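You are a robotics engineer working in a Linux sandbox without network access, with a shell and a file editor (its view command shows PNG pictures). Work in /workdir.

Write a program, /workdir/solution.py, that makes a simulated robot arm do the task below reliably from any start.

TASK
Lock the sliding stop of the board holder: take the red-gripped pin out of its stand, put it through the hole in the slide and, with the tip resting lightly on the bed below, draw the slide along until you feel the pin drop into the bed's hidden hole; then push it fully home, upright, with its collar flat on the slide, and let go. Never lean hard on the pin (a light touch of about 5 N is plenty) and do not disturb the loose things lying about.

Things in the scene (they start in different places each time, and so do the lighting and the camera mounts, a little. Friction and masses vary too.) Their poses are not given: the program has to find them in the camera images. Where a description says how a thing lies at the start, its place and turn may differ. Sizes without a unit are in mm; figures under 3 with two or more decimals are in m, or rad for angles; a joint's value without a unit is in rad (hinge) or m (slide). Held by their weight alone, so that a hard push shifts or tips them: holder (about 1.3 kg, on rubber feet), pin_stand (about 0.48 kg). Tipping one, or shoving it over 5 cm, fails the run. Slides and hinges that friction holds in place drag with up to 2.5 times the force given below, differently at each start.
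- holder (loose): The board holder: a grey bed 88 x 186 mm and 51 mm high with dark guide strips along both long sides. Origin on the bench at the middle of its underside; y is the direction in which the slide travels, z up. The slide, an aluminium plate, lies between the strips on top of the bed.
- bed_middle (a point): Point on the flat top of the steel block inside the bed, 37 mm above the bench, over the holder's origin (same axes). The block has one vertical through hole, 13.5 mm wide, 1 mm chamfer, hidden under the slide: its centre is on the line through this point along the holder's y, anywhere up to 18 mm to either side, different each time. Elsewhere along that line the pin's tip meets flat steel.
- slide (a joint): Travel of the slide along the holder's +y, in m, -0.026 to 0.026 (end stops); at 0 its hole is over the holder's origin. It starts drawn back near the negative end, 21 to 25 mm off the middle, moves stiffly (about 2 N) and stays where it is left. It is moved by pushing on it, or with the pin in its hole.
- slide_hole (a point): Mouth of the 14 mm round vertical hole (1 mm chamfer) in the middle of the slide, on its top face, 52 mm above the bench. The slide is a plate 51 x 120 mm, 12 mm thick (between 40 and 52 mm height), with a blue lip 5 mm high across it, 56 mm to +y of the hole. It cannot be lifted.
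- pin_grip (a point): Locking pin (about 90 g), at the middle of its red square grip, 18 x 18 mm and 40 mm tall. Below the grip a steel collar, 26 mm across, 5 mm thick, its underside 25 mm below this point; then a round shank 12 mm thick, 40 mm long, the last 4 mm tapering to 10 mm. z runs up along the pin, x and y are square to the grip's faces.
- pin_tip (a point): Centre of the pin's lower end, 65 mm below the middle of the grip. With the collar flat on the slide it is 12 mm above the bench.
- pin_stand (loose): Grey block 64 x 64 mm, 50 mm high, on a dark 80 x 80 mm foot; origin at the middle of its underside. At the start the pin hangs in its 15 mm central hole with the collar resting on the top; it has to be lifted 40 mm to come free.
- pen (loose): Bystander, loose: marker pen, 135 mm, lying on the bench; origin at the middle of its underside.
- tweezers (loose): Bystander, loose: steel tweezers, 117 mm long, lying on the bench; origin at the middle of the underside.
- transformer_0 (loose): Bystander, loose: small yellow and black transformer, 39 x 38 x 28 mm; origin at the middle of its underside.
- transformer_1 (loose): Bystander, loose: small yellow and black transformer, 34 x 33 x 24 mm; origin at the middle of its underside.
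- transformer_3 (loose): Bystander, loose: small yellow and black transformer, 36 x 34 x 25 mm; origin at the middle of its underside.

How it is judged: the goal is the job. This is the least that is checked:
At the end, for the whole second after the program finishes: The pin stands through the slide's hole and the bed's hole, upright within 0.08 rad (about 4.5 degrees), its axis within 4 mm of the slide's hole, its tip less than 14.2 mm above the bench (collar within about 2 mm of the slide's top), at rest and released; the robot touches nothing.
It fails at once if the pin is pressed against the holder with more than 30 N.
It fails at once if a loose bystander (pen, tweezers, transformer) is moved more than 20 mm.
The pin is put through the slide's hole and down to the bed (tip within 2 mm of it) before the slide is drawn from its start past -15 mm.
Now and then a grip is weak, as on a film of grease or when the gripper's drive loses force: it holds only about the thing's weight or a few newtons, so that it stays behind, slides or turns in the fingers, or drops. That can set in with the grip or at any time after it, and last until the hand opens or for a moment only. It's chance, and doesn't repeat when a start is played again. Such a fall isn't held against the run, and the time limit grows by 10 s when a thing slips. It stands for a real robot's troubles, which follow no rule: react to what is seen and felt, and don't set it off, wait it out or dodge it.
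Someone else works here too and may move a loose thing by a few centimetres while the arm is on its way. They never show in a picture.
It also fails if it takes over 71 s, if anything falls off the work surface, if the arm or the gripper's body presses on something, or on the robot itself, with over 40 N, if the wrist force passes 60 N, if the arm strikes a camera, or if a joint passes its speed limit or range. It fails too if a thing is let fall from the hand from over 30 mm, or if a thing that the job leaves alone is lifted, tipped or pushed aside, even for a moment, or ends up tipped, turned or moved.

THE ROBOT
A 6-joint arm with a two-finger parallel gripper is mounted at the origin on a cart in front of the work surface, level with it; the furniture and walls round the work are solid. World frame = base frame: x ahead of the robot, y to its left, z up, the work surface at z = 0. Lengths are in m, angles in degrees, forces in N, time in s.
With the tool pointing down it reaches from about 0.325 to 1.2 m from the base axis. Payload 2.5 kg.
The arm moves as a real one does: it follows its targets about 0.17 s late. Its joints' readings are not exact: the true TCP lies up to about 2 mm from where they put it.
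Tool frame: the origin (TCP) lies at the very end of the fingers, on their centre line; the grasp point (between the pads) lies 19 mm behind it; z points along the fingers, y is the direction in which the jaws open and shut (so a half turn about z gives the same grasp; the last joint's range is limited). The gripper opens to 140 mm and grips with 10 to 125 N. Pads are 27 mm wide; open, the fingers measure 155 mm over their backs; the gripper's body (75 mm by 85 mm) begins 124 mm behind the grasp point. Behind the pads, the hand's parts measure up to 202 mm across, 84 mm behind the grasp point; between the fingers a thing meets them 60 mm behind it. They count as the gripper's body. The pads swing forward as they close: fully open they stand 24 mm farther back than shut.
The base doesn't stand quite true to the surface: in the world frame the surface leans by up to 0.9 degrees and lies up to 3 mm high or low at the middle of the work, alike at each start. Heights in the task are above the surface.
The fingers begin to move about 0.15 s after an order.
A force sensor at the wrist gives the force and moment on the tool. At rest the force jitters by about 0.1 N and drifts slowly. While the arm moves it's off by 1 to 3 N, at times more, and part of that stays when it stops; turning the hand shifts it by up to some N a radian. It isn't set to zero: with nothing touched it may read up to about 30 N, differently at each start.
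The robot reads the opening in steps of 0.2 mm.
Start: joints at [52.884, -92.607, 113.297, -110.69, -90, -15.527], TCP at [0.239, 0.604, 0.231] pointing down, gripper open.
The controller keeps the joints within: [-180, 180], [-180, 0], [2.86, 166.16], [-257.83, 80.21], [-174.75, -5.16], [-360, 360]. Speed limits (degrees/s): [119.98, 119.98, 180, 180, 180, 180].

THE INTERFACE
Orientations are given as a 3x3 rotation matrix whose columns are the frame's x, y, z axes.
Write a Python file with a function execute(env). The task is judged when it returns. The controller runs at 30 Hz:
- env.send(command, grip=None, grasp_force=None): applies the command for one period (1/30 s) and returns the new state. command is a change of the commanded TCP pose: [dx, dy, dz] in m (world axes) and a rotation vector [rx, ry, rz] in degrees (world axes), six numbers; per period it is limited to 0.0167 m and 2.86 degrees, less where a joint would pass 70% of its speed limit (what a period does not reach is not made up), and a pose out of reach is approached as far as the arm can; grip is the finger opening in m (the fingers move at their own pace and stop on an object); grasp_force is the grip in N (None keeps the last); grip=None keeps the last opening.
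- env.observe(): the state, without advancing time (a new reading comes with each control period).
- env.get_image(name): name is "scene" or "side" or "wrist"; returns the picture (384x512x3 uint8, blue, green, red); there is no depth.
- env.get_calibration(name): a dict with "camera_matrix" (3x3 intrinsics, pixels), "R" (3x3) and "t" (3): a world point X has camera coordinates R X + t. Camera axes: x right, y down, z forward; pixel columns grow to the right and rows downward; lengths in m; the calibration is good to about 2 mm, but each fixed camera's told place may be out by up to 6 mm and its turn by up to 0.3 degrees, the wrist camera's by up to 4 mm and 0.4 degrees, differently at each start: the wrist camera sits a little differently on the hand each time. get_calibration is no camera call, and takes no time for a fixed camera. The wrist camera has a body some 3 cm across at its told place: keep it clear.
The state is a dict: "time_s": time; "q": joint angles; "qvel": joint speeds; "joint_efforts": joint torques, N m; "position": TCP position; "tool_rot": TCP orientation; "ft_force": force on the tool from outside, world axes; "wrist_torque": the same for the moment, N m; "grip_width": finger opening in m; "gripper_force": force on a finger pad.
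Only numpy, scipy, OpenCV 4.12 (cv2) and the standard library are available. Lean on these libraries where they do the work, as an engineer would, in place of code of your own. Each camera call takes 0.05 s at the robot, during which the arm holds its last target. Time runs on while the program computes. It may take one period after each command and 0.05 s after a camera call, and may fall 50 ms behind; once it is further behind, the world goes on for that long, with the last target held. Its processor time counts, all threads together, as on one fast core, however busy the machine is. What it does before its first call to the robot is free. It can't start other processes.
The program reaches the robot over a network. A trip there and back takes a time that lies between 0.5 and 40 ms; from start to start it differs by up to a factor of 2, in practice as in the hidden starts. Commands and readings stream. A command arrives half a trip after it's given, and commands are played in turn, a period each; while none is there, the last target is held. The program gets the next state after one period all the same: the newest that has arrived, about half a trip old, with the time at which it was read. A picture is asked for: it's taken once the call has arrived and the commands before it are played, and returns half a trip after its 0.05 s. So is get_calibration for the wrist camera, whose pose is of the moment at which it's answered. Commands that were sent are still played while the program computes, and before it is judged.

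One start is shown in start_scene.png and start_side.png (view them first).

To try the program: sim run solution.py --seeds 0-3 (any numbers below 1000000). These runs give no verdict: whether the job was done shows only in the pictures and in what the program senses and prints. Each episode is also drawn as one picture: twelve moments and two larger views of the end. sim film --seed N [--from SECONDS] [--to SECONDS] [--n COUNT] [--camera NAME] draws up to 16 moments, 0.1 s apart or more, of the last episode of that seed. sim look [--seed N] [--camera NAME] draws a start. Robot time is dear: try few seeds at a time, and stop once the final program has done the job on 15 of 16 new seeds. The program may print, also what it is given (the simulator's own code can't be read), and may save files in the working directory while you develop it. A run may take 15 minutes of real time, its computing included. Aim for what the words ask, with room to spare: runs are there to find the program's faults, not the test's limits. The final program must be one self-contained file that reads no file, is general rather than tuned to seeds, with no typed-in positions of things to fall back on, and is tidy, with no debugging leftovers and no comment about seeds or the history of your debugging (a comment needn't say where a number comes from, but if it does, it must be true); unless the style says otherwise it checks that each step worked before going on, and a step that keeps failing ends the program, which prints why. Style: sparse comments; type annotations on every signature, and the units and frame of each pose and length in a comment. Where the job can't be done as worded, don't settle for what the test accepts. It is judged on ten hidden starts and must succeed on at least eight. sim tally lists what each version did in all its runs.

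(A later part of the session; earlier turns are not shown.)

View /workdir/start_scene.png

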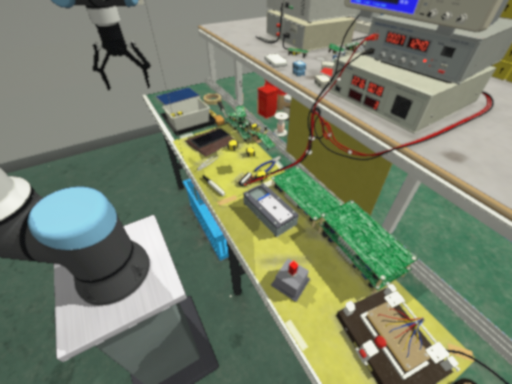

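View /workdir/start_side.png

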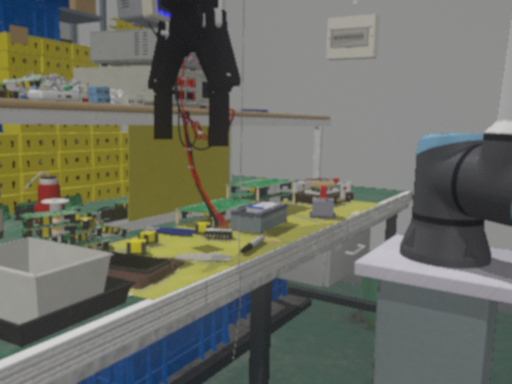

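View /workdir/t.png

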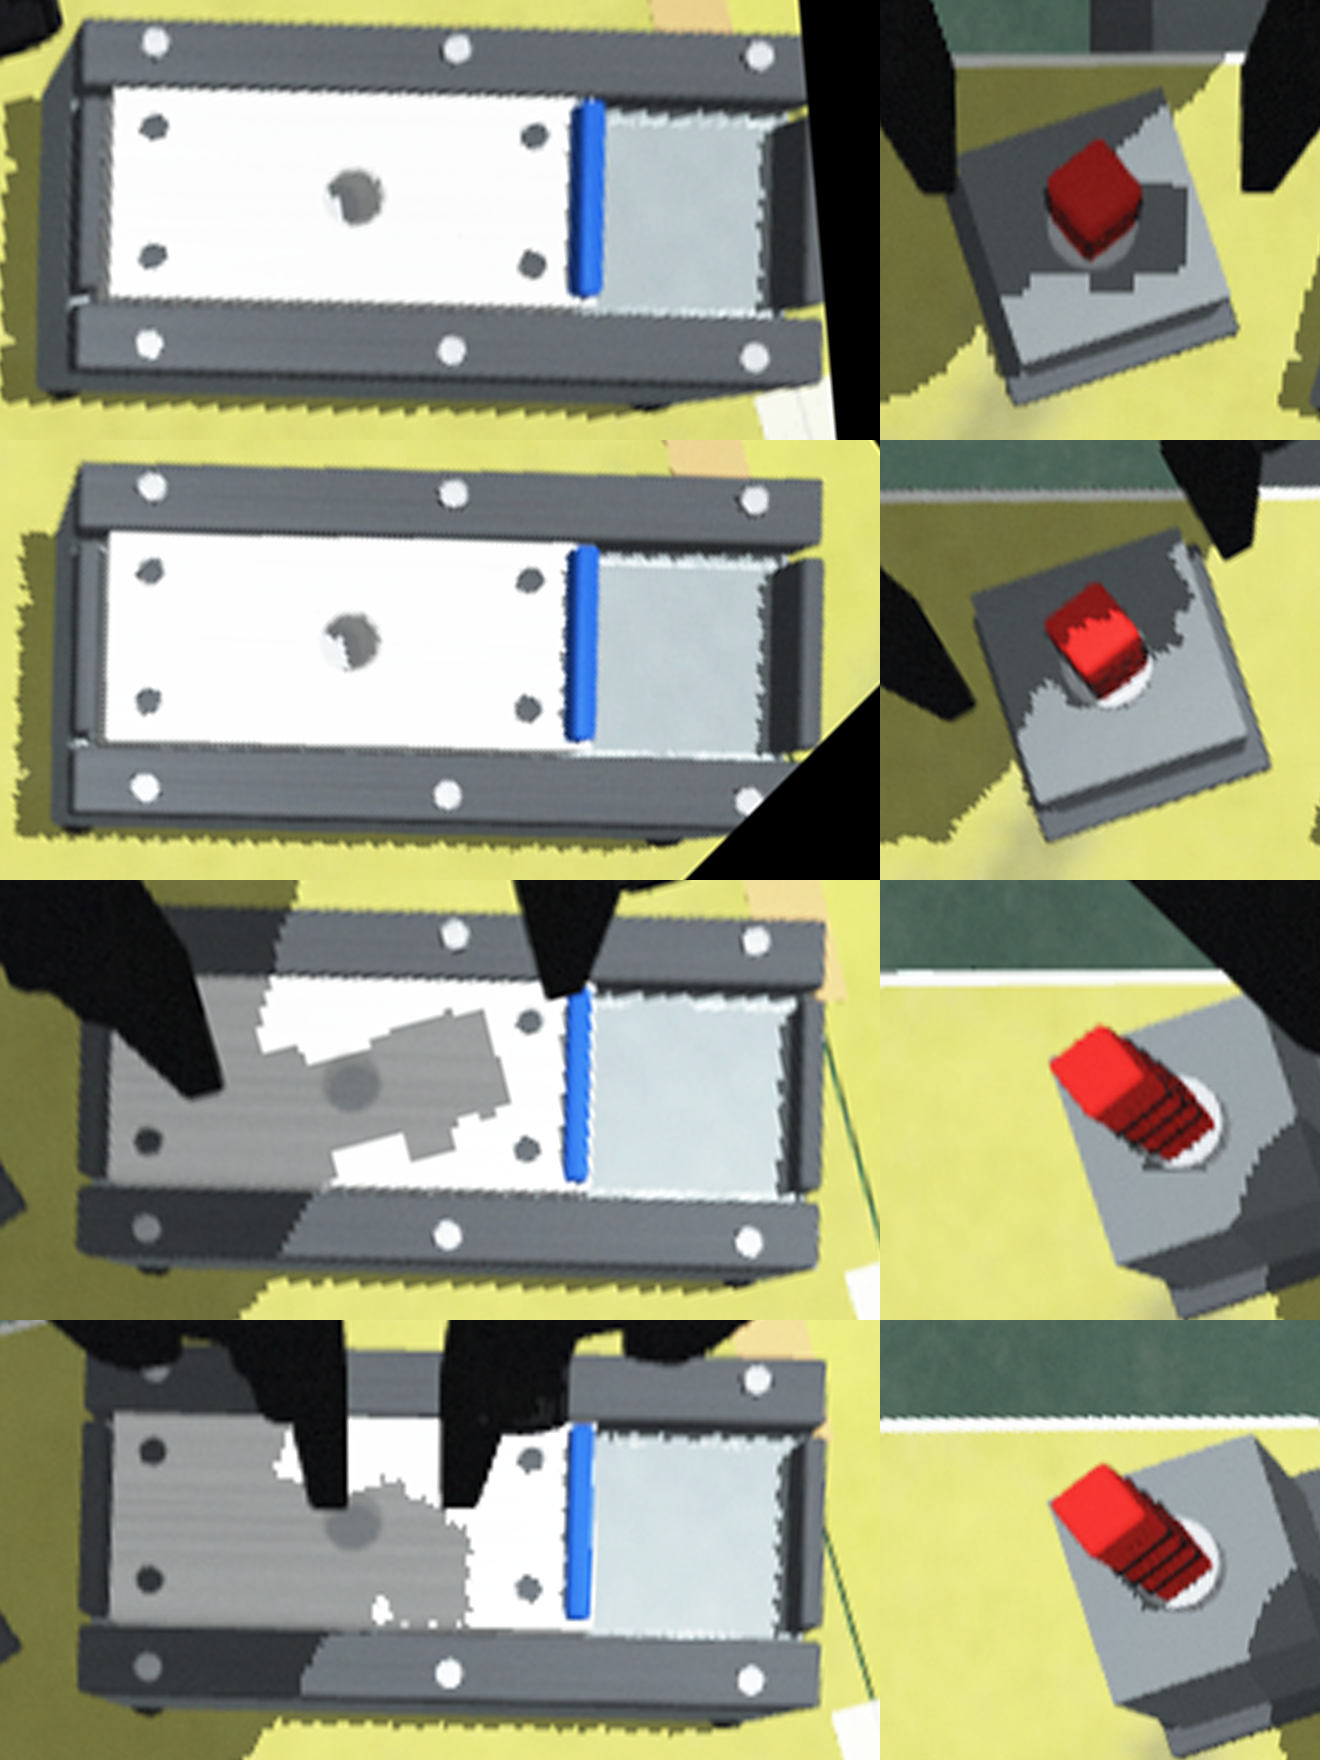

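```bash
cd /workdir; cat > v.py <<'E'
"""Lock the board holder's slide with the red-gripped pin.

Lengths are in m, angles in rad, forces in N and times in s. Poses are in the
world (robot base) frame unless a comment names another.
"""
from dataclasses import dataclass
from itertools import product
from typing import Any, Callable, Optional

import cv2
import numpy as np
from scipy.optimize import least_squares
from scipy.spatial.transform import Rotation

Array = np.ndarray

SLIDE_TOP = 0.052
LIP_Y, LIP_TOP = 0.056, 0.005
SCREWS = np.array([[x, y, 0.0] for y in (-0.050, 0.044) for x in (-0.016, 0.016)])
GRIP_HALF = np.array([0.009, 0.009, 0.020])

def turn(yaw: float) -> Array:
    return Rotation.from_euler("z", yaw).as_matrix()

@dataclass
class View:
    image: Array
    matrix: Array
    rot: Array
    pos: Array

    def project(self, points: Array) -> Array:
        pixels = (points - self.pos) @ self.rot @ self.matrix.T
        return pixels[..., :2] / pixels[..., 2:]

    def at_height(self, pixels: Array, z: float) -> Array:
        rays = np.insert(pixels, 2, 1.0, axis=-1) @ np.linalg.inv(self.matrix).T @ self.rot.T
        return self.pos + rays * (z - self.pos[2]) / rays[..., 2:]

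    def shifted(self, error: Array) -> "View":
        return View(self.image, self.matrix, self.rot @ Rotation.from_rotvec(error[3:]).as_matrix(), self.pos + self.rot @ error[:3])

def blobs(mask: Array, min_area: int) -> list[Array]:
    contours, _ = cv2.findContours(mask.astype(np.uint8), cv2.RETR_EXTERNAL, cv2.CHAIN_APPROX_NONE)
    return [c[:, 0].astype(float) for c in contours if cv2.contourArea(c) >= min_area]

def dark_spot(view: View, guess: Array) -> Optional[Array]:
    step, half = 0.0004, 30
    grid = (np.arange(2 * half + 1) - half) * step
    points = guess + np.stack([*np.meshgrid(grid, grid), np.zeros((grid.size,) * 2)], -1)
    pixels = view.project(points).astype(np.float32)
    patch = cv2.remap(view.image, pixels, None, cv2.INTER_LINEAR).astype(np.float32).mean(2)
    disc = cv2.getStructuringElement(cv2.MORPH_ELLIPSE, (25, 25))
    ground = cv2.morphologyEx(patch, cv2.MORPH_CLOSE, disc)
    dark = 1 - patch / np.maximum(ground, 1)
    count, labels, stats, centres = cv2.connectedComponentsWithStats((dark > 0.3).astype(np.uint8))
    best=None
    for i in sorted(range(1, count), key=lambda i: np.linalg.norm(centres[i] - half)):
        size = stats[i, 2:4] * step
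        if 0.005 < size.min() and size.max() < 0.009 and np.linalg.norm(centres[i] - half) * step < 0.007:
            near = cv2.dilate((labels == i).astype(np.uint8), np.ones((5, 5), np.uint8))
            weight = np.clip(dark, 0, 0.5) * near
            return view.project(np.tensordot(weight, points, 2) / weight.sum())
    return None

def find_screws(view: View) -> Optional[Array]:
    b, g, r = cv2.split(view.image.astype(np.float32))
    for outline in blobs((b > 1.8 * r + 15) & (b > 1.25 * g), 30):
        flat = view.at_height(outline, SLIDE_TOP + LIP_TOP)[:, :2].astype(np.float32)
        centre, size, angle = cv2.minAreaRect(flat * 1000)
        if not (35 < max(size) < 58 and min(size) < 13):
            continue
        across = np.radians(angle + (90 if size[0] < size[1] else 0))
        for yaw in (across, across + np.pi):
            hole = np.r_[np.array(centre) / 1000, SLIDE_TOP] - LIP_Y * turn(yaw)[:, 1]
            spots = [dark_spot(view, p) for p in hole + SCREWS @ turn(yaw).T]
            if sum(s is not None for s in spots) >= 3:
                return np.array([np.full(2, np.nan) if s is None else s for s in spots])
    return None
E
cat > t1.py <<'E'
from v import *
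import pickle,time
np.set_printoptions(precision=2,suppress=True,linewidth=160)
D=pickle.load(open('d/p.pkl','rb'))
V=[View(im,c['camera_matrix'],c['R'].T,-c['R'].T@c['t']) for im,c,s in D]
for v,(im,c,s) in zip(V,D):
    T=s['tool_rot'];print(T.T@(v.pos-s['position'])*1e3,Rotation.from_matrix(T.T@v.rot).as_rotvec(degrees=True))
S=[]
for v in V:
    t=time.time();p=find_screws(v);S.append(p);print(time.time()-t)
    if p is not None:
        w=v.at_height(p,.052)*1e3;print(w[:,:2].ravel(),np.linalg.norm(w[[0,2,0,1]]-w[[1,3,2,3]],axis=1))
def res(x):
    R=Rotation.from_rotvec([x[4],x[5],0]).as_matrix()@turn(x[3]);r=[]
    for v,p in zip(V,S):
        r.append(np.nan_to_num(v.shifted(x[6:]).project(x[:3]+SCREWS@R.T)-p).ravel()/.2)
    return np.r_[np.concatenate(r),x[4:6]/.01,x[6:9]/.003,x[9:]/.005]
o=least_squares(res,np.r_[.437,-.04,.052,-.25,np.zeros(8)],x_scale=.001);print(o.x*1e3,o.fun*.2, np.sqrt(np.diag(np.linalg.inv(o.jac.T@o.jac)))*1e3)
im=D[3][0];print(im[185:205,395:430:2,2]);
E
python3 t1.py; python3 -c "
import cv2,numpy as np
I=[cv2.resize(cv2.imread(f'd/p{i}.png')[y-30:y+30,x-30:x+30],None,fx=10,fy=10,interpolation=cv2.INTER_NEAREST) for i,x,y in ((2,250,208),(3,250,208),(5,425,200))]
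cv2.imwrite('t.png',np.hstack(I))"
```

View /workdir/t.png

```text
[  66.93    5.63 -224.94] [-9.04 -9.07 89.65]
[  66.95    5.62 -224.93] [-9.04 -9.07 89.65]
[  66.93    5.63 -224.94] [-9.04 -9.07 89.65]
[  66.95    5.64 -224.92] [-9.04 -9.07 89.65]
[  66.94    5.62 -224.95] [-9.03 -9.07 89.64]
0.04334306716918945
[397.07 -82.62 428.21 -91.78 423.36   8.31 454.48  -0.87] [32.46 32.45 94.65 94.62]
0.018056392669677734
[395.99 -83.03 427.   -91.77 422.76   8.17 453.69  -0.68] [32.22 32.17 95.05 94.92]
0.020724058151245117
[396.76 -84.24 427.89 -93.18 423.53   6.83 454.41  -2.01] [32.39 32.12 94.92 94.95]
0.02332139015197754
[   nan    nan 427.97 -93.16 423.81   6.62 454.47  -2.25] [  nan 31.92   nan 94.69]
0.015231132507324219
[396.89 -83.67 427.66 -92.76 423.38   7.05 454.36  -1.8 ] [32.09 32.22 94.51 94.8 ]
[ 429.25  -39.71   53.96 -290.07   -6.33   -4.03   -2.02   -3.3    -0.67   -3.73    4.37    6.71] [ 0.06  0.02 -0.05  0.21  0.16 -0.12  0.01  0.04 -0.17 -0.15  0.05 -0.08 -0.03  0.03  0.   -0.01 -0.03 -0.12 -0.03  0.06 -0.14  0.03  0.05  0.    0.    0.
  0.08 -0.01  0.11  0.15  0.23 -0.01 -0.1  -0.02 -0.12 -0.05 -0.1  -0.03  0.07  0.07 -0.13 -0.08 -0.13 -0.22 -0.04 -0.15  0.17  0.27] [0.26 0.24 3.01 1.55 3.91 6.22 0.42 0.76 2.94 1.21 1.19 0.91]
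[[103 104 102 105 203 212 215 216 221 223 225 227 228 228 228 230 229 229]
 [103 104 103 100 206 214 220 221 222 225 227 227 228 227 229 229 230 230]
 [ 86  91  78  78 207 218 222 224 224 227 228 228 228 228 229 230 230 231]
 [ 68  72  60  55 212 219 224 228 228 229 229 227 228 227 229 229 230 231]
 [ 69  67  67  63 167 223 225 228 229 230 230 228 227 228 229 231 231 231]
 [ 68  70  69  67  91 164 209 228 229 230 229 228 228 229 229 230 231 231]
 [ 68  68  67  70  67  72 141 182 229 229 229 229 228 228 229 229 231 230]
 [ 69  68  68  67  71  70  70  89 172 213 230 229 230 227 229 229 231 231]
 [ 69  68  70  69  67  68  70  68  65 146 200 229 230 229 229 230 231 231]
 [ 69  69  69  67  70  69  69  69  69 108 155 230 230 230 229 230 231 231]
 [ 67  69  68  68  70  63  67  96 122 144 155 231 231 229 230 229 231 231]
 [ 68  71  66  66  68  93 123 136 154 153 156 231 231 230 229 230 230 230]
 [ 69  69  67  66  95 138 153 155 151 155 153 231 231 231 229 230 230 229]
 [ 66  69  94 125 136 154 154 154 155 153 153 231 231 231 230 230 229 229]
 [ 69 108 138 155 155 155 153 154 155 153 155 225 231 230 230 229 230 229]
 [123 147 156 156 154 152 154 153 153 154 153 208 231 231 230 230 230 229]
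 [155 156 156 155 153 153 153 154 154 154 154 188 231 231 229 230 230 230]
 [156 154 154 156 154 153 154 155 154 156 154 170 231 231 230 231 230 230]
 [157 155 154 155 153 153 154 153 152 153 154 158 231 230 229 230 232 232]
 [156 157 157 156 154 152 155 154 153 154 153 156 229 229 229 231 232 231]]
```

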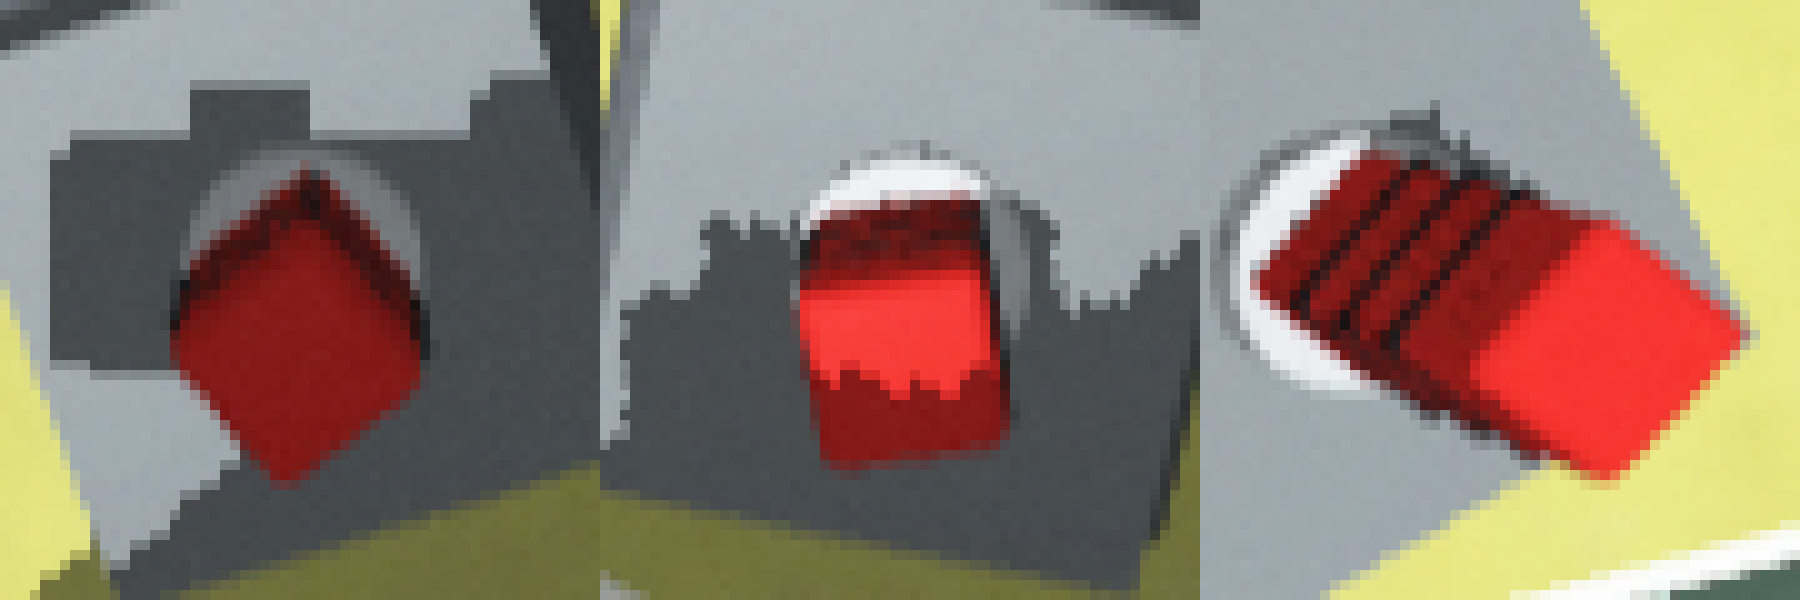

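```bash
cd /workdir; cat v.py > a.py; cat >> a.py <<'E'

class Failure(Exception):
    pass
PERIOD=1/30
UP=np.array([0,0,1.])
def down(yaw): return turn(yaw) @ np.diag([1.0, -1.0, -1.0])
def wrap(a,period): return (a+period/2)%period-period/2
CORNERS = GRIP_HALF * np.array(list(product((-1, 1), repeat=3)))
ANG=np.linspace(0,2*np.pi,32,endpoint=False); FAN=np.array([np.cos(ANG),np.sin(ANG)])
def red_outlines(view):
    b,g,r=cv2.split(view.image.astype(np.float32))
    other=np.maximum(b,g)
    mask=((r>1.7*other)&(r>other+22)).astype(np.uint8)
    mask=cv2.morphologyEx(mask,cv2.MORPH_CLOSE,np.ones((3,3),np.uint8))
    return blobs(mask,50)
def fit_pin(obs,guess,zs):
    def res(x):
        c=x[:3]+CORNERS@turn(x[3]).T
        return np.r_[np.concatenate([(v.project(c)@FAN).max(0)-(o@FAN).max(0)-x[4] for v,o in obs]),(x[2]-guess[2])/zs,(x[4]-.5)*3]
    o=min((least_squares(res,np.r_[guess,y,.5],x_scale=[.001,.001,.001,.05,1],max_nfev=15) for y in (0,.52,1.05)),key=lambda o:o.cost)
    return o.x,np.sqrt(np.mean(o.fun**2))
def fit_slide(obs):
    v,p=obs[-1]; ok=~np.isnan(p[:,0]); w=v.at_height(p[ok],SLIDE_TOP)
    a=(w-w.mean(0))[:,:2]@[1,1j]; b=(SCREWS[ok]-SCREWS[ok].mean(0))[:,:2]@[1,1j]; yaw=np.angle(np.vdot(b,a))
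    def res(x):
        R=Rotation.from_rotvec([x[4],x[5],0]).as_matrix()@turn(x[3])
        r=[np.nan_to_num(v.shifted(x[6:]).project(x[:3]+SCREWS@R.T)-p).ravel()/.2 for v,p in obs]
        return np.r_[np.concatenate(r),x[4:6]/.01,x[6:9]/.003,x[9:]/.005]
    o=least_squares(res,np.r_[w.mean(0),yaw,np.zeros(8)],x_scale=.001)
    return o.x,2*o.cost
class Arm:
    def __init__(s,env):
        s.env=env;s.state=env.observe();s.pos=np.array(s.state['position']);s.rot=np.array(s.state['tool_rot']);s.zero=np.array(s.state['ft_force']);s.error=np.zeros(6)
    def step(s,d=np.zeros(3),r=np.zeros(3),grip=None,force=None):
        s.state=s.env.send(np.r_[d,np.degrees(r)],grip,force);s.pos=s.pos+d;s.rot=Rotation.from_rotvec(r).as_matrix()@s.rot
    def move(s,p,R=None,v=.4):
        d=p-s.pos;r=np.zeros(3) if R is None else Rotation.from_matrix(R@s.rot.T).as_rotvec()
        L=np.linalg.norm(d);n=int(30*max(1.57*L/v,1.57*np.linalg.norm(r)/1.4,np.sqrt(4.9*L/1.2),.2))+1
        for k in np.diff((1-np.cos(np.linspace(0,np.pi,n+1)))/2): s.step(d*k,r*k)
    def wait(s,t):
        for _ in range(round(t*30)): s.step()
    def look(s):
        s.wait(.4);im=s.env.get_image('wrist');c=s.env.get_calibration('wrist')
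        return View(im,c['camera_matrix'],c['R'].T,-c['R'].T@c['t']).shifted(s.error)
    def tare(s):
        f=[]
        for _ in range(6): s.step();f.append(s.state['ft_force'])
        s.zero=np.mean(f,0)
    @property
    def force(s): return s.state['ft_force']-s.zero
    def touch(s,z,v,f):
        while s.pos[2]>z:
            s.step(-UP*v/30)
            if s.force[2]>f:
                s.step(UP*(s.state['position'][2]-s.pos[2]));return True
        return False
def execute(env):
    np.set_printoptions(precision=4,suppress=True,linewidth=160)
    a=Arm(env)
    a.move(np.array([.40,-.15,.25]),down(0));v0=a.look();a.step(grip=.04)
    C=[]
    for o in red_outlines(v0):
        g=v0.at_height(o.mean(0),.075);x,e=fit_pin([(v0,o)],g,.002);print('cand',x,e);C.append((e,x))
    pin=min(C,key=lambda c:c[0])[1]
    obs=[(v0,find_screws(v0))];x,c=fit_slide(obs);print(x,c,a.state['time_s'])
    for d in (.7,-.7):
        y=wrap(x[3],np.pi)+d;a.move(np.r_[x[:2],.13]-.035*turn(y)[:,0],down(y));v=a.look();obs.append((v,find_screws(v)));x,c=fit_slide(obs);print(x,c,a.state['time_s'])
    a.error=x[6:];hy=wrap(x[3],np.pi);y=hy+wrap(pin[3]-hy,np.pi/2);O=[]
    for off in (.07*np.sign(x[1]-pin[1]),0):
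        a.move(np.r_[pin[:2],.12]+[0,off,0],down(y));v=a.look()
        o=min(red_outlines(v),key=lambda o:np.linalg.norm(o.mean(0)-v.project(pin[:3])));O.append((v,o));pin,e=fit_pin(O,pin[:3],.003);print('pin',pin,e,a.state['time_s'])
        y=hy+wrap(pin[3]-hy,np.pi/2)
    a.move(pin[:3]-UP*.018,down(y),.15);a.wait(.3);a.tare()
    print(a.touch(pin[2]-.035,.005,2),a.state['time_s'],a.pos);zt=a.pos[2];a.wait(.5)
    dz=zt+.0011-(pin[2]-.025);print('dz',dz)
    a.move(a.pos+UP*.007);a.look();a.step(grip=0,force=40);a.wait(1);print(a.state['grip_width'],a.force);a.look()
    a.move(a.pos+UP*.065,v=.1);a.look()
    hole=x[:3]+UP*dz
    a.move(hole+UP*.071-.015*turn(hy)[:,0],down(hy));v=a.look();print(find_screws(v))
    a.move(hole+UP*.051);a.look();a.tare()
    print(a.touch(hole[2]+.036,.006,2),a.state['time_s'],a.pos-hole);print(a.touch(hole[2]+.026,.003,2),a.state['time_s'],a.pos-hole);a.wait(.5);a.look()
    for i in range(30):
        if a.force[2]>5:break
        a.step(-UP*.0001);a.wait(.2)
    print(a.force,a.pos-hole)
    u=turn(x[3])[:,1]
    for i in range(330):
        a.step(u*.004/30)
        if a.force[2]>15 or np.linalg.norm(a.force[:2])>12:break
    a.wait(.5);a.look()
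E
cat > wrap.py <<'E'

import pickle as _pk, time as _tm
class _Log:
    def __init__(s,e): s.e=e;s.S=[];s.I=[];s.p=np.array(e.observe()['position']);s.g=None
    def observe(s): return s.e.observe()
    def send(s,c,grip=None,grasp_force=None):
        if '_hook' in globals(): c,grip,grasp_force=_hook(s,c,grip,grasp_force)
        st=s.e.send(c,grip,grasp_force);s.p=s.p+np.array(c[:3]);s.S.append(dict(st,cmd=s.p));return st
    def get_image(s,n):
        im=s.e.get_image(n);s.I.append([n,im,s.e.observe(),None]);return im
    def get_calibration(s,n):
        c=s.e.get_calibration(n)
        if s.I: s.I[-1][3]=c
        return c
_ex=execute
def execute(env):
    l=_Log(env);k=env.get_calibration('scene')['t'];name='d/run_%d.pkl'%int(abs(k[0]*1e6)%100000)
    try:_ex(l)
    finally:
        print('log',name);_pk.dump((l.S,l.I),open(name,'wb'))
E
cat > pl.py <<'E'
import pickle,sys,numpy as np,cv2
S,I=pickle.load(open(sys.argv[1],'rb'));t0,t1=float(sys.argv[2]),float(sys.argv[3])
S=[s for s in S if t0<=s['time_s']<=t1];t=np.array([s['time_s'] for s in S])
g=lambda k:np.array([s[k] for s in S])
F=g('ft_force');F=F-F[0];P=g('position');C=g('cmd');M=g('wrist_torque')
rows=[('F',F),('M',M-M[0]),('z mm, cmd',np.c_[P[:,2],C[:,2]]*1e3),('xy',(P-P[0])[:,:2]*1e3),('pos-cmd',np.clip((P-C)*1e3,-2,2)),('width',g('grip_width')[:,None]*1e3),('gf',g('gripper_force')[:,None])]
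out=[]
for n,Y in rows:
    H=330 if n=='F' else 170
    im=np.full((H,1500,3),255,np.uint8);lo,hi=Y.min(),Y.max()+1e-6
    X=lambda t:60+(t-t0)/(t1-t0)*1430
    for v in np.linspace(lo,hi,6): y=int(H-10-(v-lo)/(hi-lo)*(H-25));cv2.line(im,(60,y),(1500,y),(225,)*3);cv2.putText(im,'%.2f'%v,(0,y+4),0,.4,(0,0,0))
    for k in np.arange(np.ceil(t0),t1): cv2.line(im,(int(X(k)),0),(int(X(k)),H),(225,)*3);cv2.putText(im,'%d'%k,(int(X(k)),H-1),0,.35,(0,0,0))
    for y,c in zip(Y.T,[(0,0,255),(0,160,0),(255,0,0)]): cv2.polylines(im,[np.c_[X(t),H-10-(y-lo)/(hi-lo)*(H-25)].astype(np.int32)],False,c,1,cv2.LINE_AA)
    cv2.putText(im,n,(70,12),0,.5,(0,0,0));out.append(im)
cv2.imwrite('t.png',np.vstack(out))
E
cat a.py wrap.py > dev.py; sim run dev.py --seeds 1
```

```text
seed 1: stopped at 3.54 s: the program stopped with an error, or used up its computing time (3.54 s)
  peaks (forces smoothed over 0.04 s; joint_speed as a share of its limit): {'wrist_N': 0.67, 'joint_speed': 0.55}
  printed:
    Traceback (most recent call last):
      File "/workdir/dev.py", line 187, in execute
        try:_ex(l)
            ~~~^^^
      File "/workdir/dev.py", line 144, in execute
        obs=[(v0,find_screws(v0))];x,c=fit_slide(obs);print(x,c,a.state['time_s'])
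                                       ~~~~~~~~~^^^^^
      File "/workdir/dev.py", line 102, in fit_slide
        v,p=obs[-1]; ok=~np.isnan(p[:,0]); w=v.at_height(p[ok],SLIDE_TOP)
                                  ~^^^^^
    TypeError: 'NoneType' object is not subscriptable
    cand [ 0.4154 -0.0753  0.0743 -0.1007  1.1782] 0.5525489061573391
    cand [  0.5646   0.0684   0.0906  -1.8868 -20.1076] 22.496637221515908
    log d/run_21614.pkl
seed 1 drawn, picture: /workdir/pics/film_3_1.png
1 run
```

```bash
cd /workdir; cat > im.py <<'E'
import pickle,sys,numpy as np,cv2
S,I=pickle.load(open(sys.argv[1],'rb'));mode=sys.argv[2]
idx=[int(a) for a in sys.argv[3:]] or range(len(I))
o=[]
for i in idx:
    im=I[i][1]
    im=cv2.resize(im,None,fx=1.25,fy=1.25,interpolation=cv2.INTER_CUBIC) if mode=='f' else cv2.resize(im,None,fx=3,fy=3,interpolation=cv2.INTER_CUBIC) if mode=='F' else cv2.resize(im[160:280,176:336],None,fx=4,fy=4,interpolation=cv2.INTER_CUBIC)
    cv2.putText(im,'%d t=%.1f'%(i,I[i][2]['time_s']),(5,20),0,.7,(255,0,255),2);o.append(im)
n=min(3,len(o))
while len(o)%n:o.append(o[0]*0)
cv2.imwrite('t2.png',np.vstack([np.hstack(o[i:i+n]) for i in range(0,len(o),n)]))
E
python3 im.py d/run_21614.pkl F
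```

View /workdir/t2.png

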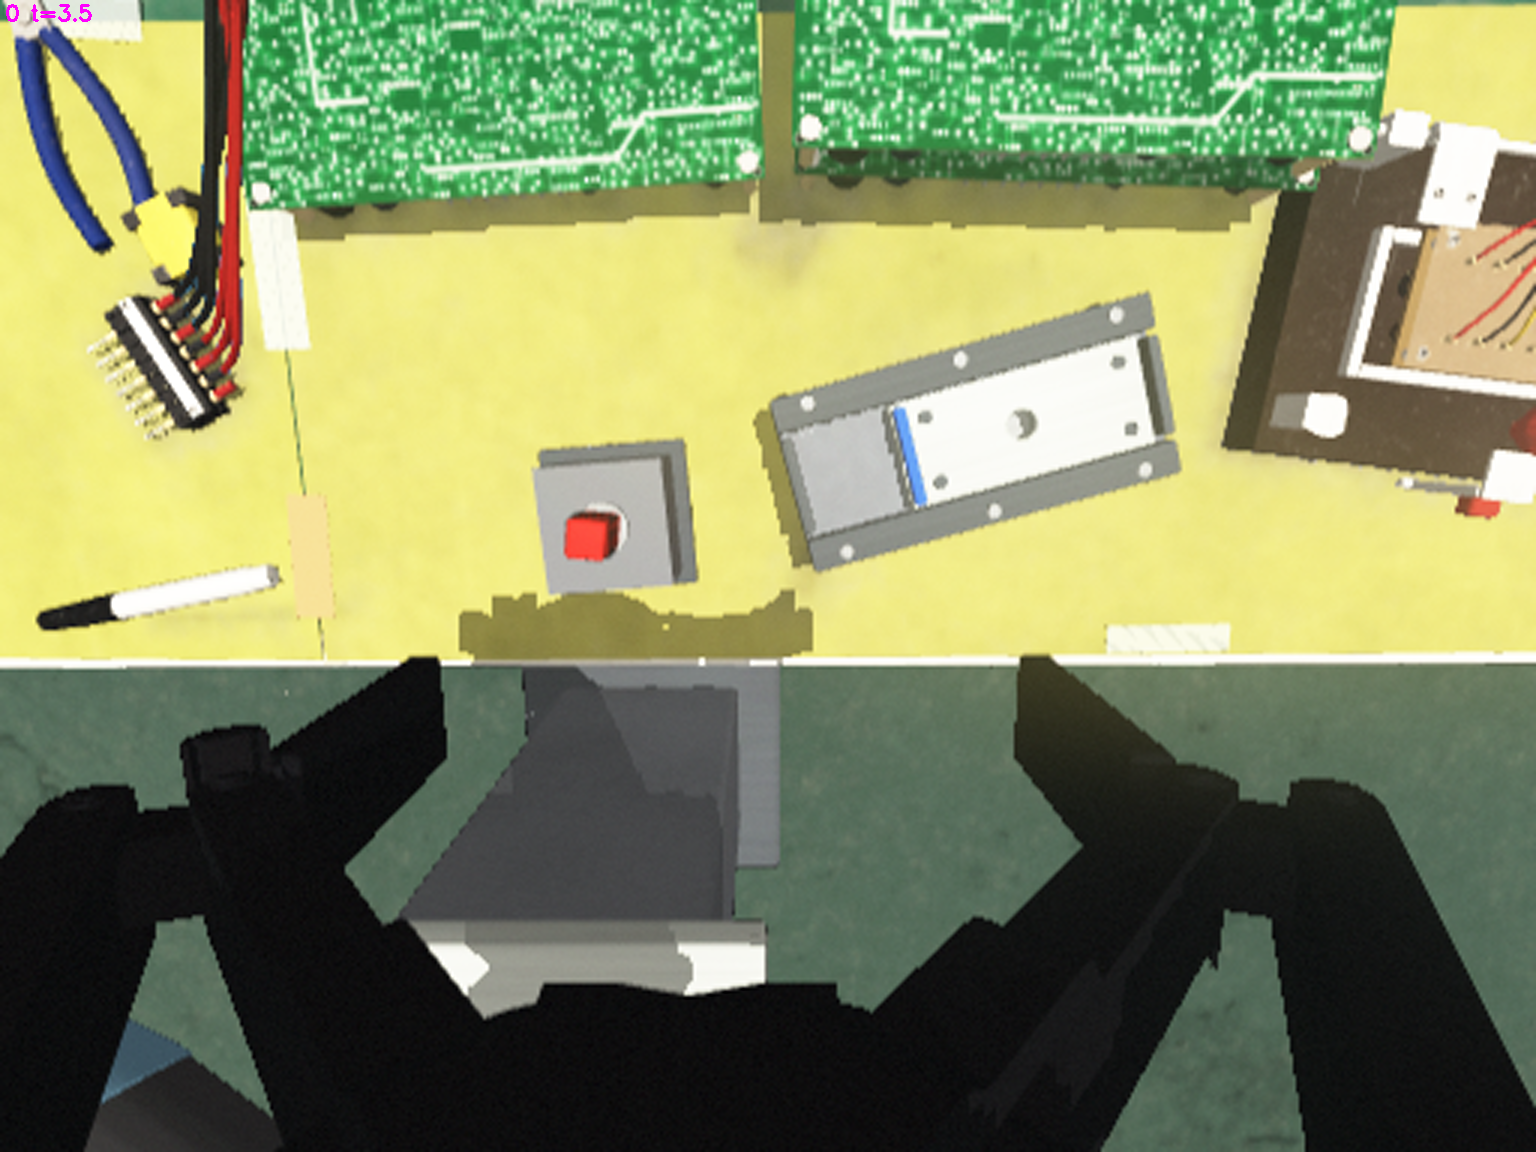

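```bash
cd /workdir; sed -i 's/(b > 1.8 \* r + 15) & (b > 1.25 \* g), 30/(b > 1.25 * r + 20) \& (b > g + 12), 20/' a.py v.py; cat > t1.py <<'E'
from a import *
import pickle,time
S,I=pickle.load(open('d/run_21614.pkl','rb'));D=pickle.load(open('d/p.pkl','rb'))
V=[View(im,c['camera_matrix'],c['R'].T,-c['R'].T@c['t']) for im,c in [(I[0][1],I[0][3])]+[d[:2] for d in D]]
print(V[0].image[150,298:308],V[0].image[143,373:381])
for v in V: print(find_screws(v).ravel())
E
python3 t1.py && cat a.py wrap.py > dev.py && sim run dev.py --seeds 1
```

```text
[[113 124 123]
 [117 133 132]
 [141 138 129]
 [222 136  95]
 [247 168 107]
 [247 165 107]
 [245 164 111]
 [234 235 231]
 [245 250 250]
 [245 250 250]] [[245 251 250]
 [236 244 243]
 [147 156 154]
 [143 154 151]
 [144 154 153]
 [147 158 156]
 [221 231 230]
 [243 249 249]]
Traceback (most recent call last):
  File "/workdir/t1.py", line 6, in <module>
    for v in V: print(find_screws(v).ravel())
                      ^^^^^^^^^^^^^^^^^^^^
AttributeError: 'NoneType' object has no attribute 'ravel'
```

```bash
cd /workdir; python3 - <<'E'
s=open('a.py').read()
i=s.index("    count, labels");j=s.index("def find_screws")
s=s[:i]+'''    smooth = cv2.GaussianBlur(dark, (0, 0), 0.0015 / step)
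    search = (np.linalg.norm(points - guess, axis=-1) < 0.007).astype(np.uint8)
    _, level, _, (col, row) = cv2.minMaxLoc(smooth, search)
    _, labels, stats, _ = cv2.connectedComponentsWithStats((dark > 0.6 * level).astype(np.uint8))
    label = labels[row, col]
    size = stats[label, 2:4] * step
    if level < 0.12 or size.min() < 0.004 or size.max() > 0.009:
        return None
    near = cv2.dilate((labels == label).astype(np.uint8), np.ones((5, 5), np.uint8))
    weight = np.clip(dark - 0.2 * level, 0, 0.7 * level) * near
    return view.project(np.tensordot(weight, points, 2) / weight.sum())

'''+s[j:]
open('a.py','w').write(s)
E
python3 t1.py && cat a.py wrap.py > dev.py && sim run dev.py --seeds 1
```

```text
[[113 124 123]
 [117 133 132]
 [141 138 129]
 [222 136  95]
 [247 168 107]
 [247 165 107]
 [245 164 111]
 [234 235 231]
 [245 250 250]
 [245 250 250]] [[245 251 250]
 [236 244 243]
 [147 156 154]
 [143 154 151]
 [144 154 153]
 [147 158 156]
 [221 231 230]
 [243 249 249]]
[376.62246729 142.51194749 372.29510516 120.31741733 312.97570011
 160.26209928 307.83065861 138.64260707]
[205.19180505 188.30051726 210.6406074  167.60283714 143.57632395
 170.84367595 148.18411759 149.65462118]
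[150.78395382 207.0947679  156.84463525 178.9469404   64.2969111
 182.84052139  68.78812831 153.78820336]
[160.08578642 157.31352022 181.07550627 135.51260271  90.73512734
  88.5633877  111.41379802  64.81143652]
[         nan          nan 306.18023986 205.41031891 215.02891833
 209.06429406 222.53061374 181.32393134]
[306.46802737 224.81845207 308.45654172 194.36334049 215.21015259
 222.80311462 214.86587051 192.14605753]
seed 1: stopped at 7.19 s: the program stopped with an error, or used up its computing time (7.19 s)
  peaks (forces smoothed over 0.04 s; joint_speed as a share of its limit): {'wrist_N': 1.19, 'joint_speed': 0.55}
  printed:
    Traceback (most recent call last):
      File "/workdir/dev.py", line 189, in execute
        try:_ex(l)
            ~~~^^^
      File "/workdir/dev.py", line 148, in execute
        y=wrap(x[3],np.pi)+d;a.move(np.r_[x[:2],.13]-.035*turn(y)[:,0],down(y));v=a.look();obs.append((v,find_screws(v)));x,c=fit_slide(obs);print(x,c,a.state['time_s'])
                                                                                                                              ~~~~~~~~~^^^^^
      File "/workdir/dev.py", line 104, in fit_slide
        v,p=obs[-1]; ok=~np.isnan(p[:,0]); w=v.at_height(p[ok],SLIDE_TOP)
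                                  ~^^^^^
    TypeError: 'NoneType' object is not subscriptable
    cand [ 0.4154 -0.0753  0.0743 -0.1007  1.1782] 0.5525489061573391
    cand [  0.5646   0.0684   0.0906  -1.8868 -20.1076] 22.496637221515908
    [ 0.4669 -0.2802  0.0581  0.2743 -0.0001  0.0011 -0.     -0.      0.      0.0003 -0.     -0.    ] 0.15549730258428862 3.5417
    [ 0.4663 -0.2834  0.0484  0.2727  0.013  -0.0326  0.0068 -0.0063 -0.0013 -0.0159 -0.0139 -0.0013] 571.1628332514516 5.0417
    log d/run_21614.pkl
seed 1 drawn, picture: /workdir/pics/film_4_1.png
1 run
```

```bash
cd /workdir; python3 im.py d/run_21614.pkl F 1 2;  cat > t1.py <<'E'
from a import *
import pickle,time
np.set_printoptions(precision=2,suppress=True,linewidth=160)
S,I=pickle.load(open('d/run_21614.pkl','rb'))
for n,im,s,c in I:
    v=View(im,c['camera_matrix'],c['R'].T,-c['R'].T@c['t']);p=find_screws(v);print(s['q'],s['qvel'])
    if p is not None: print(p.ravel(),v.at_height(p,.052)[:,:2].ravel()*1e3)
E
python3 t1.py
```

View /workdir/t2.png

```text
[ -44.59 -118.24  129.41 -101.17  -90.    -44.59] [-0.01 -0.02 -0.09 -0.01  0.01  0.03]
[376.62 142.51 372.3  120.32 312.98 160.26 307.83 138.64] [ 464.88 -335.28  496.19 -326.33  439.1  -243.43  470.37 -234.61]
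[ -53.31  -98.72  130.   -121.27  -90.   -109.11] [-0.06  0.04 -0.08 -0.21 -0.02 -0.35]
[270.32 212.1  293.78 195.19 206.23 161.27 225.32 137.45] [ 461.75 -330.52  493.26 -329.05  436.19 -246.06  467.2  -237.28]
[ -51.67 -102.43  132.86 -120.43  -90.    -27.21] [-0.06 -0.04  0.08 -0.01  0.01  0.14]
```

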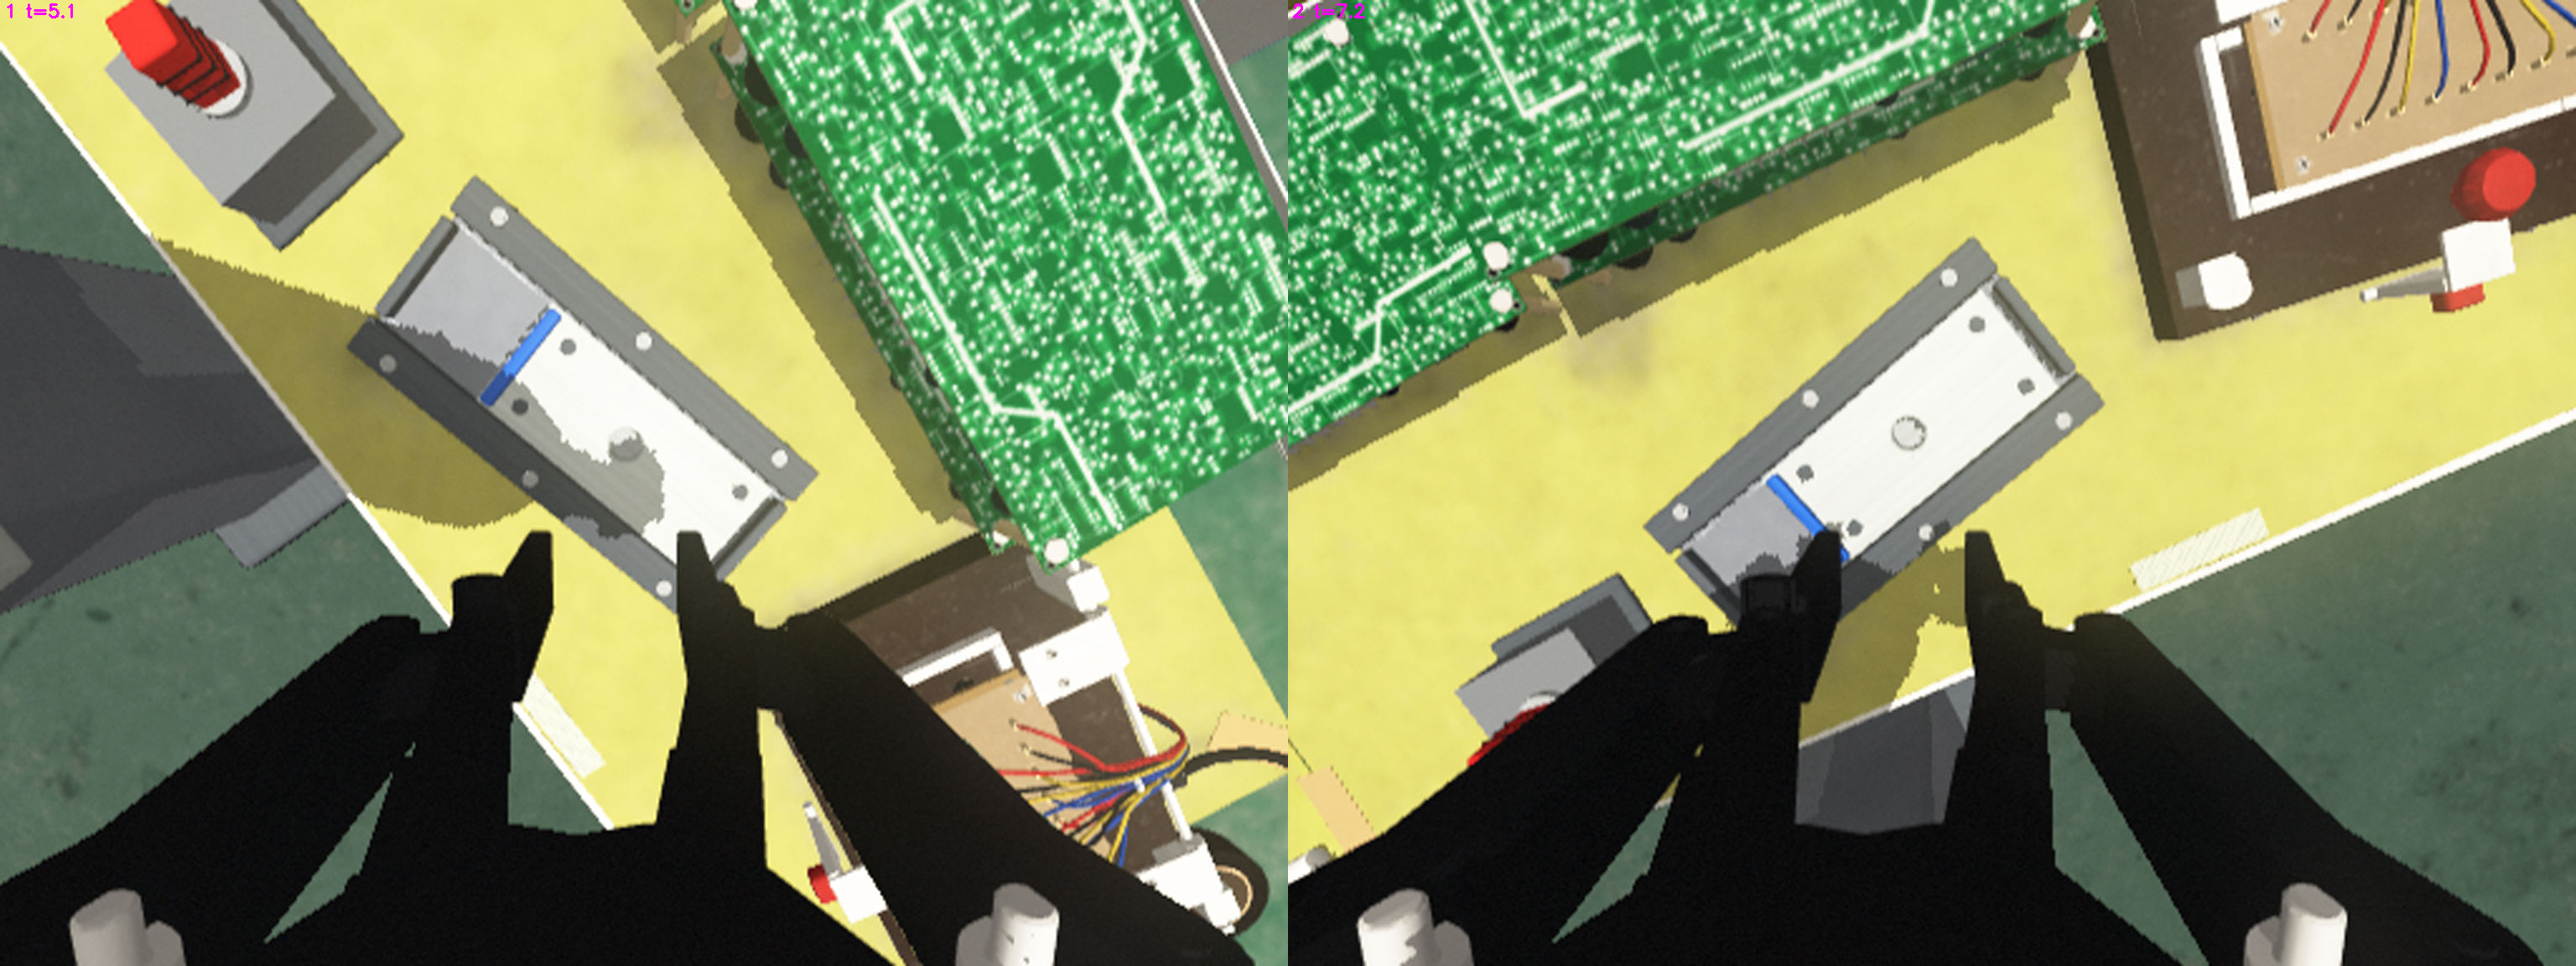

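```bash
cd /workdir; python3 - <<'E'
s=open('a.py').read()
i=s.index("            if sum(s is not None");j=s.index("class Failure")
s=s[:i]+'''            seen = [i for i, spot in enumerate(spots) if spot is not None]
            for keep in [*combinations(seen, 4), *combinations(seen, 3)]:
                pixels = np.full((4, 2), np.nan)
                pixels[list(keep)] = [spots[i] for i in keep]
                if place_screws(view, pixels)[2] < 0.0006:
                    return pixels
    return None

def place_screws(view, pixels):
    seen = ~np.isnan(pixels[:, 0])
    found = view.at_height(pixels[seen], SLIDE_TOP)[:, :2] @ [1, 1j]
    model = np.c_[SCREWS[seen, :2] @ [1, 1j], np.ones(seen.sum())]
    spin, hole = np.linalg.lstsq(model, found, rcond=None)[0]
    return np.array([hole.real, hole.imag, SLIDE_TOP]), np.angle(spin), np.abs(model @ [spin, hole] - found).max()

'''+s[j:]
s=s.replace("import product","import combinations, product").replace("v0=a.look();a.step(grip=.04)","v0=a.look()").replace("-.035*turn","-.05*turn").replace("a.error=x[6:];","a.step(grip=.04);a.error=x[6:];")
open('a.py','w').write(s)
E
python3 t1.py && cat a.py wrap.py > dev.py && sim run dev.py --seeds 1
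```

```text
[ -44.59 -118.24  129.41 -101.17  -90.    -44.59] [-0.01 -0.02 -0.09 -0.01  0.01  0.03]
[376.62 142.51 372.3  120.32 312.98 160.26 307.83 138.64] [ 464.88 -335.28  496.19 -326.33  439.1  -243.43  470.37 -234.61]
[ -53.31  -98.72  130.   -121.27  -90.   -109.11] [-0.06  0.04 -0.08 -0.21 -0.02 -0.35]
[   nan    nan 293.78 195.19 206.23 161.27 225.32 137.45] [    nan     nan  493.26 -329.05  436.19 -246.06  467.2  -237.28]
[ -51.67 -102.43  132.86 -120.43  -90.    -27.21] [-0.06 -0.04  0.08 -0.01  0.01  0.14]
seed 1: ran (39.03 s)
  peaks (forces smoothed over 0.04 s; joint_speed as a share of its limit): {'wrist_N': 8.25, 'joint_speed': 0.55}
  printed:
    cand [ 0.4154 -0.0753  0.0743 -0.1007  1.1782] 0.5525489061573391
    cand [  0.5646   0.0684   0.0906  -1.8868 -20.1076] 22.496637221515908
    [ 0.4669 -0.2802  0.0581  0.2743 -0.0001  0.0011 -0.     -0.      0.      0.0003 -0.     -0.    ] 0.15549730258428862 3.4333
    [ 0.4683 -0.2848  0.0555  0.2763 -0.0079 -0.0024  0.0041 -0.002  -0.0004 -0.001  -0.0006  0.0009] 6.629990327824929 5.0083
    [ 0.4671 -0.2844  0.056   0.2703 -0.0097 -0.0017  0.0015 -0.0025 -0.0005 -0.0036  0.0033  0.0059] 13.472281650785108 7.0833
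    pin [ 0.4166 -0.0774  0.0713 -0.071   1.032 ] 0.5204697738341573 8.2917
    pin [ 0.4171 -0.0784  0.0739  1.4598  1.1424] 0.5383791785670945 9.3
    True 12.275 [ 0.4171 -0.0784  0.0484]
    dz 0.000660577329150952
    0.016717 [0.3841 0.1563 1.6403]
    [[293.0229 207.0417]
     [293.7342 177.2645]
     [205.3895 207.2576]
     [204.1735 177.6769]]
    False 21.4167 [0.    0.    0.036]
    True 24.0833 [0.     0.     0.0286]
    [-1.4494  0.966   5.8597] [0.     0.     0.0283]
    log d/run_21614.pkl
seed 1 drawn, picture: /workdir/pics/film_5_1.png
1 run
```

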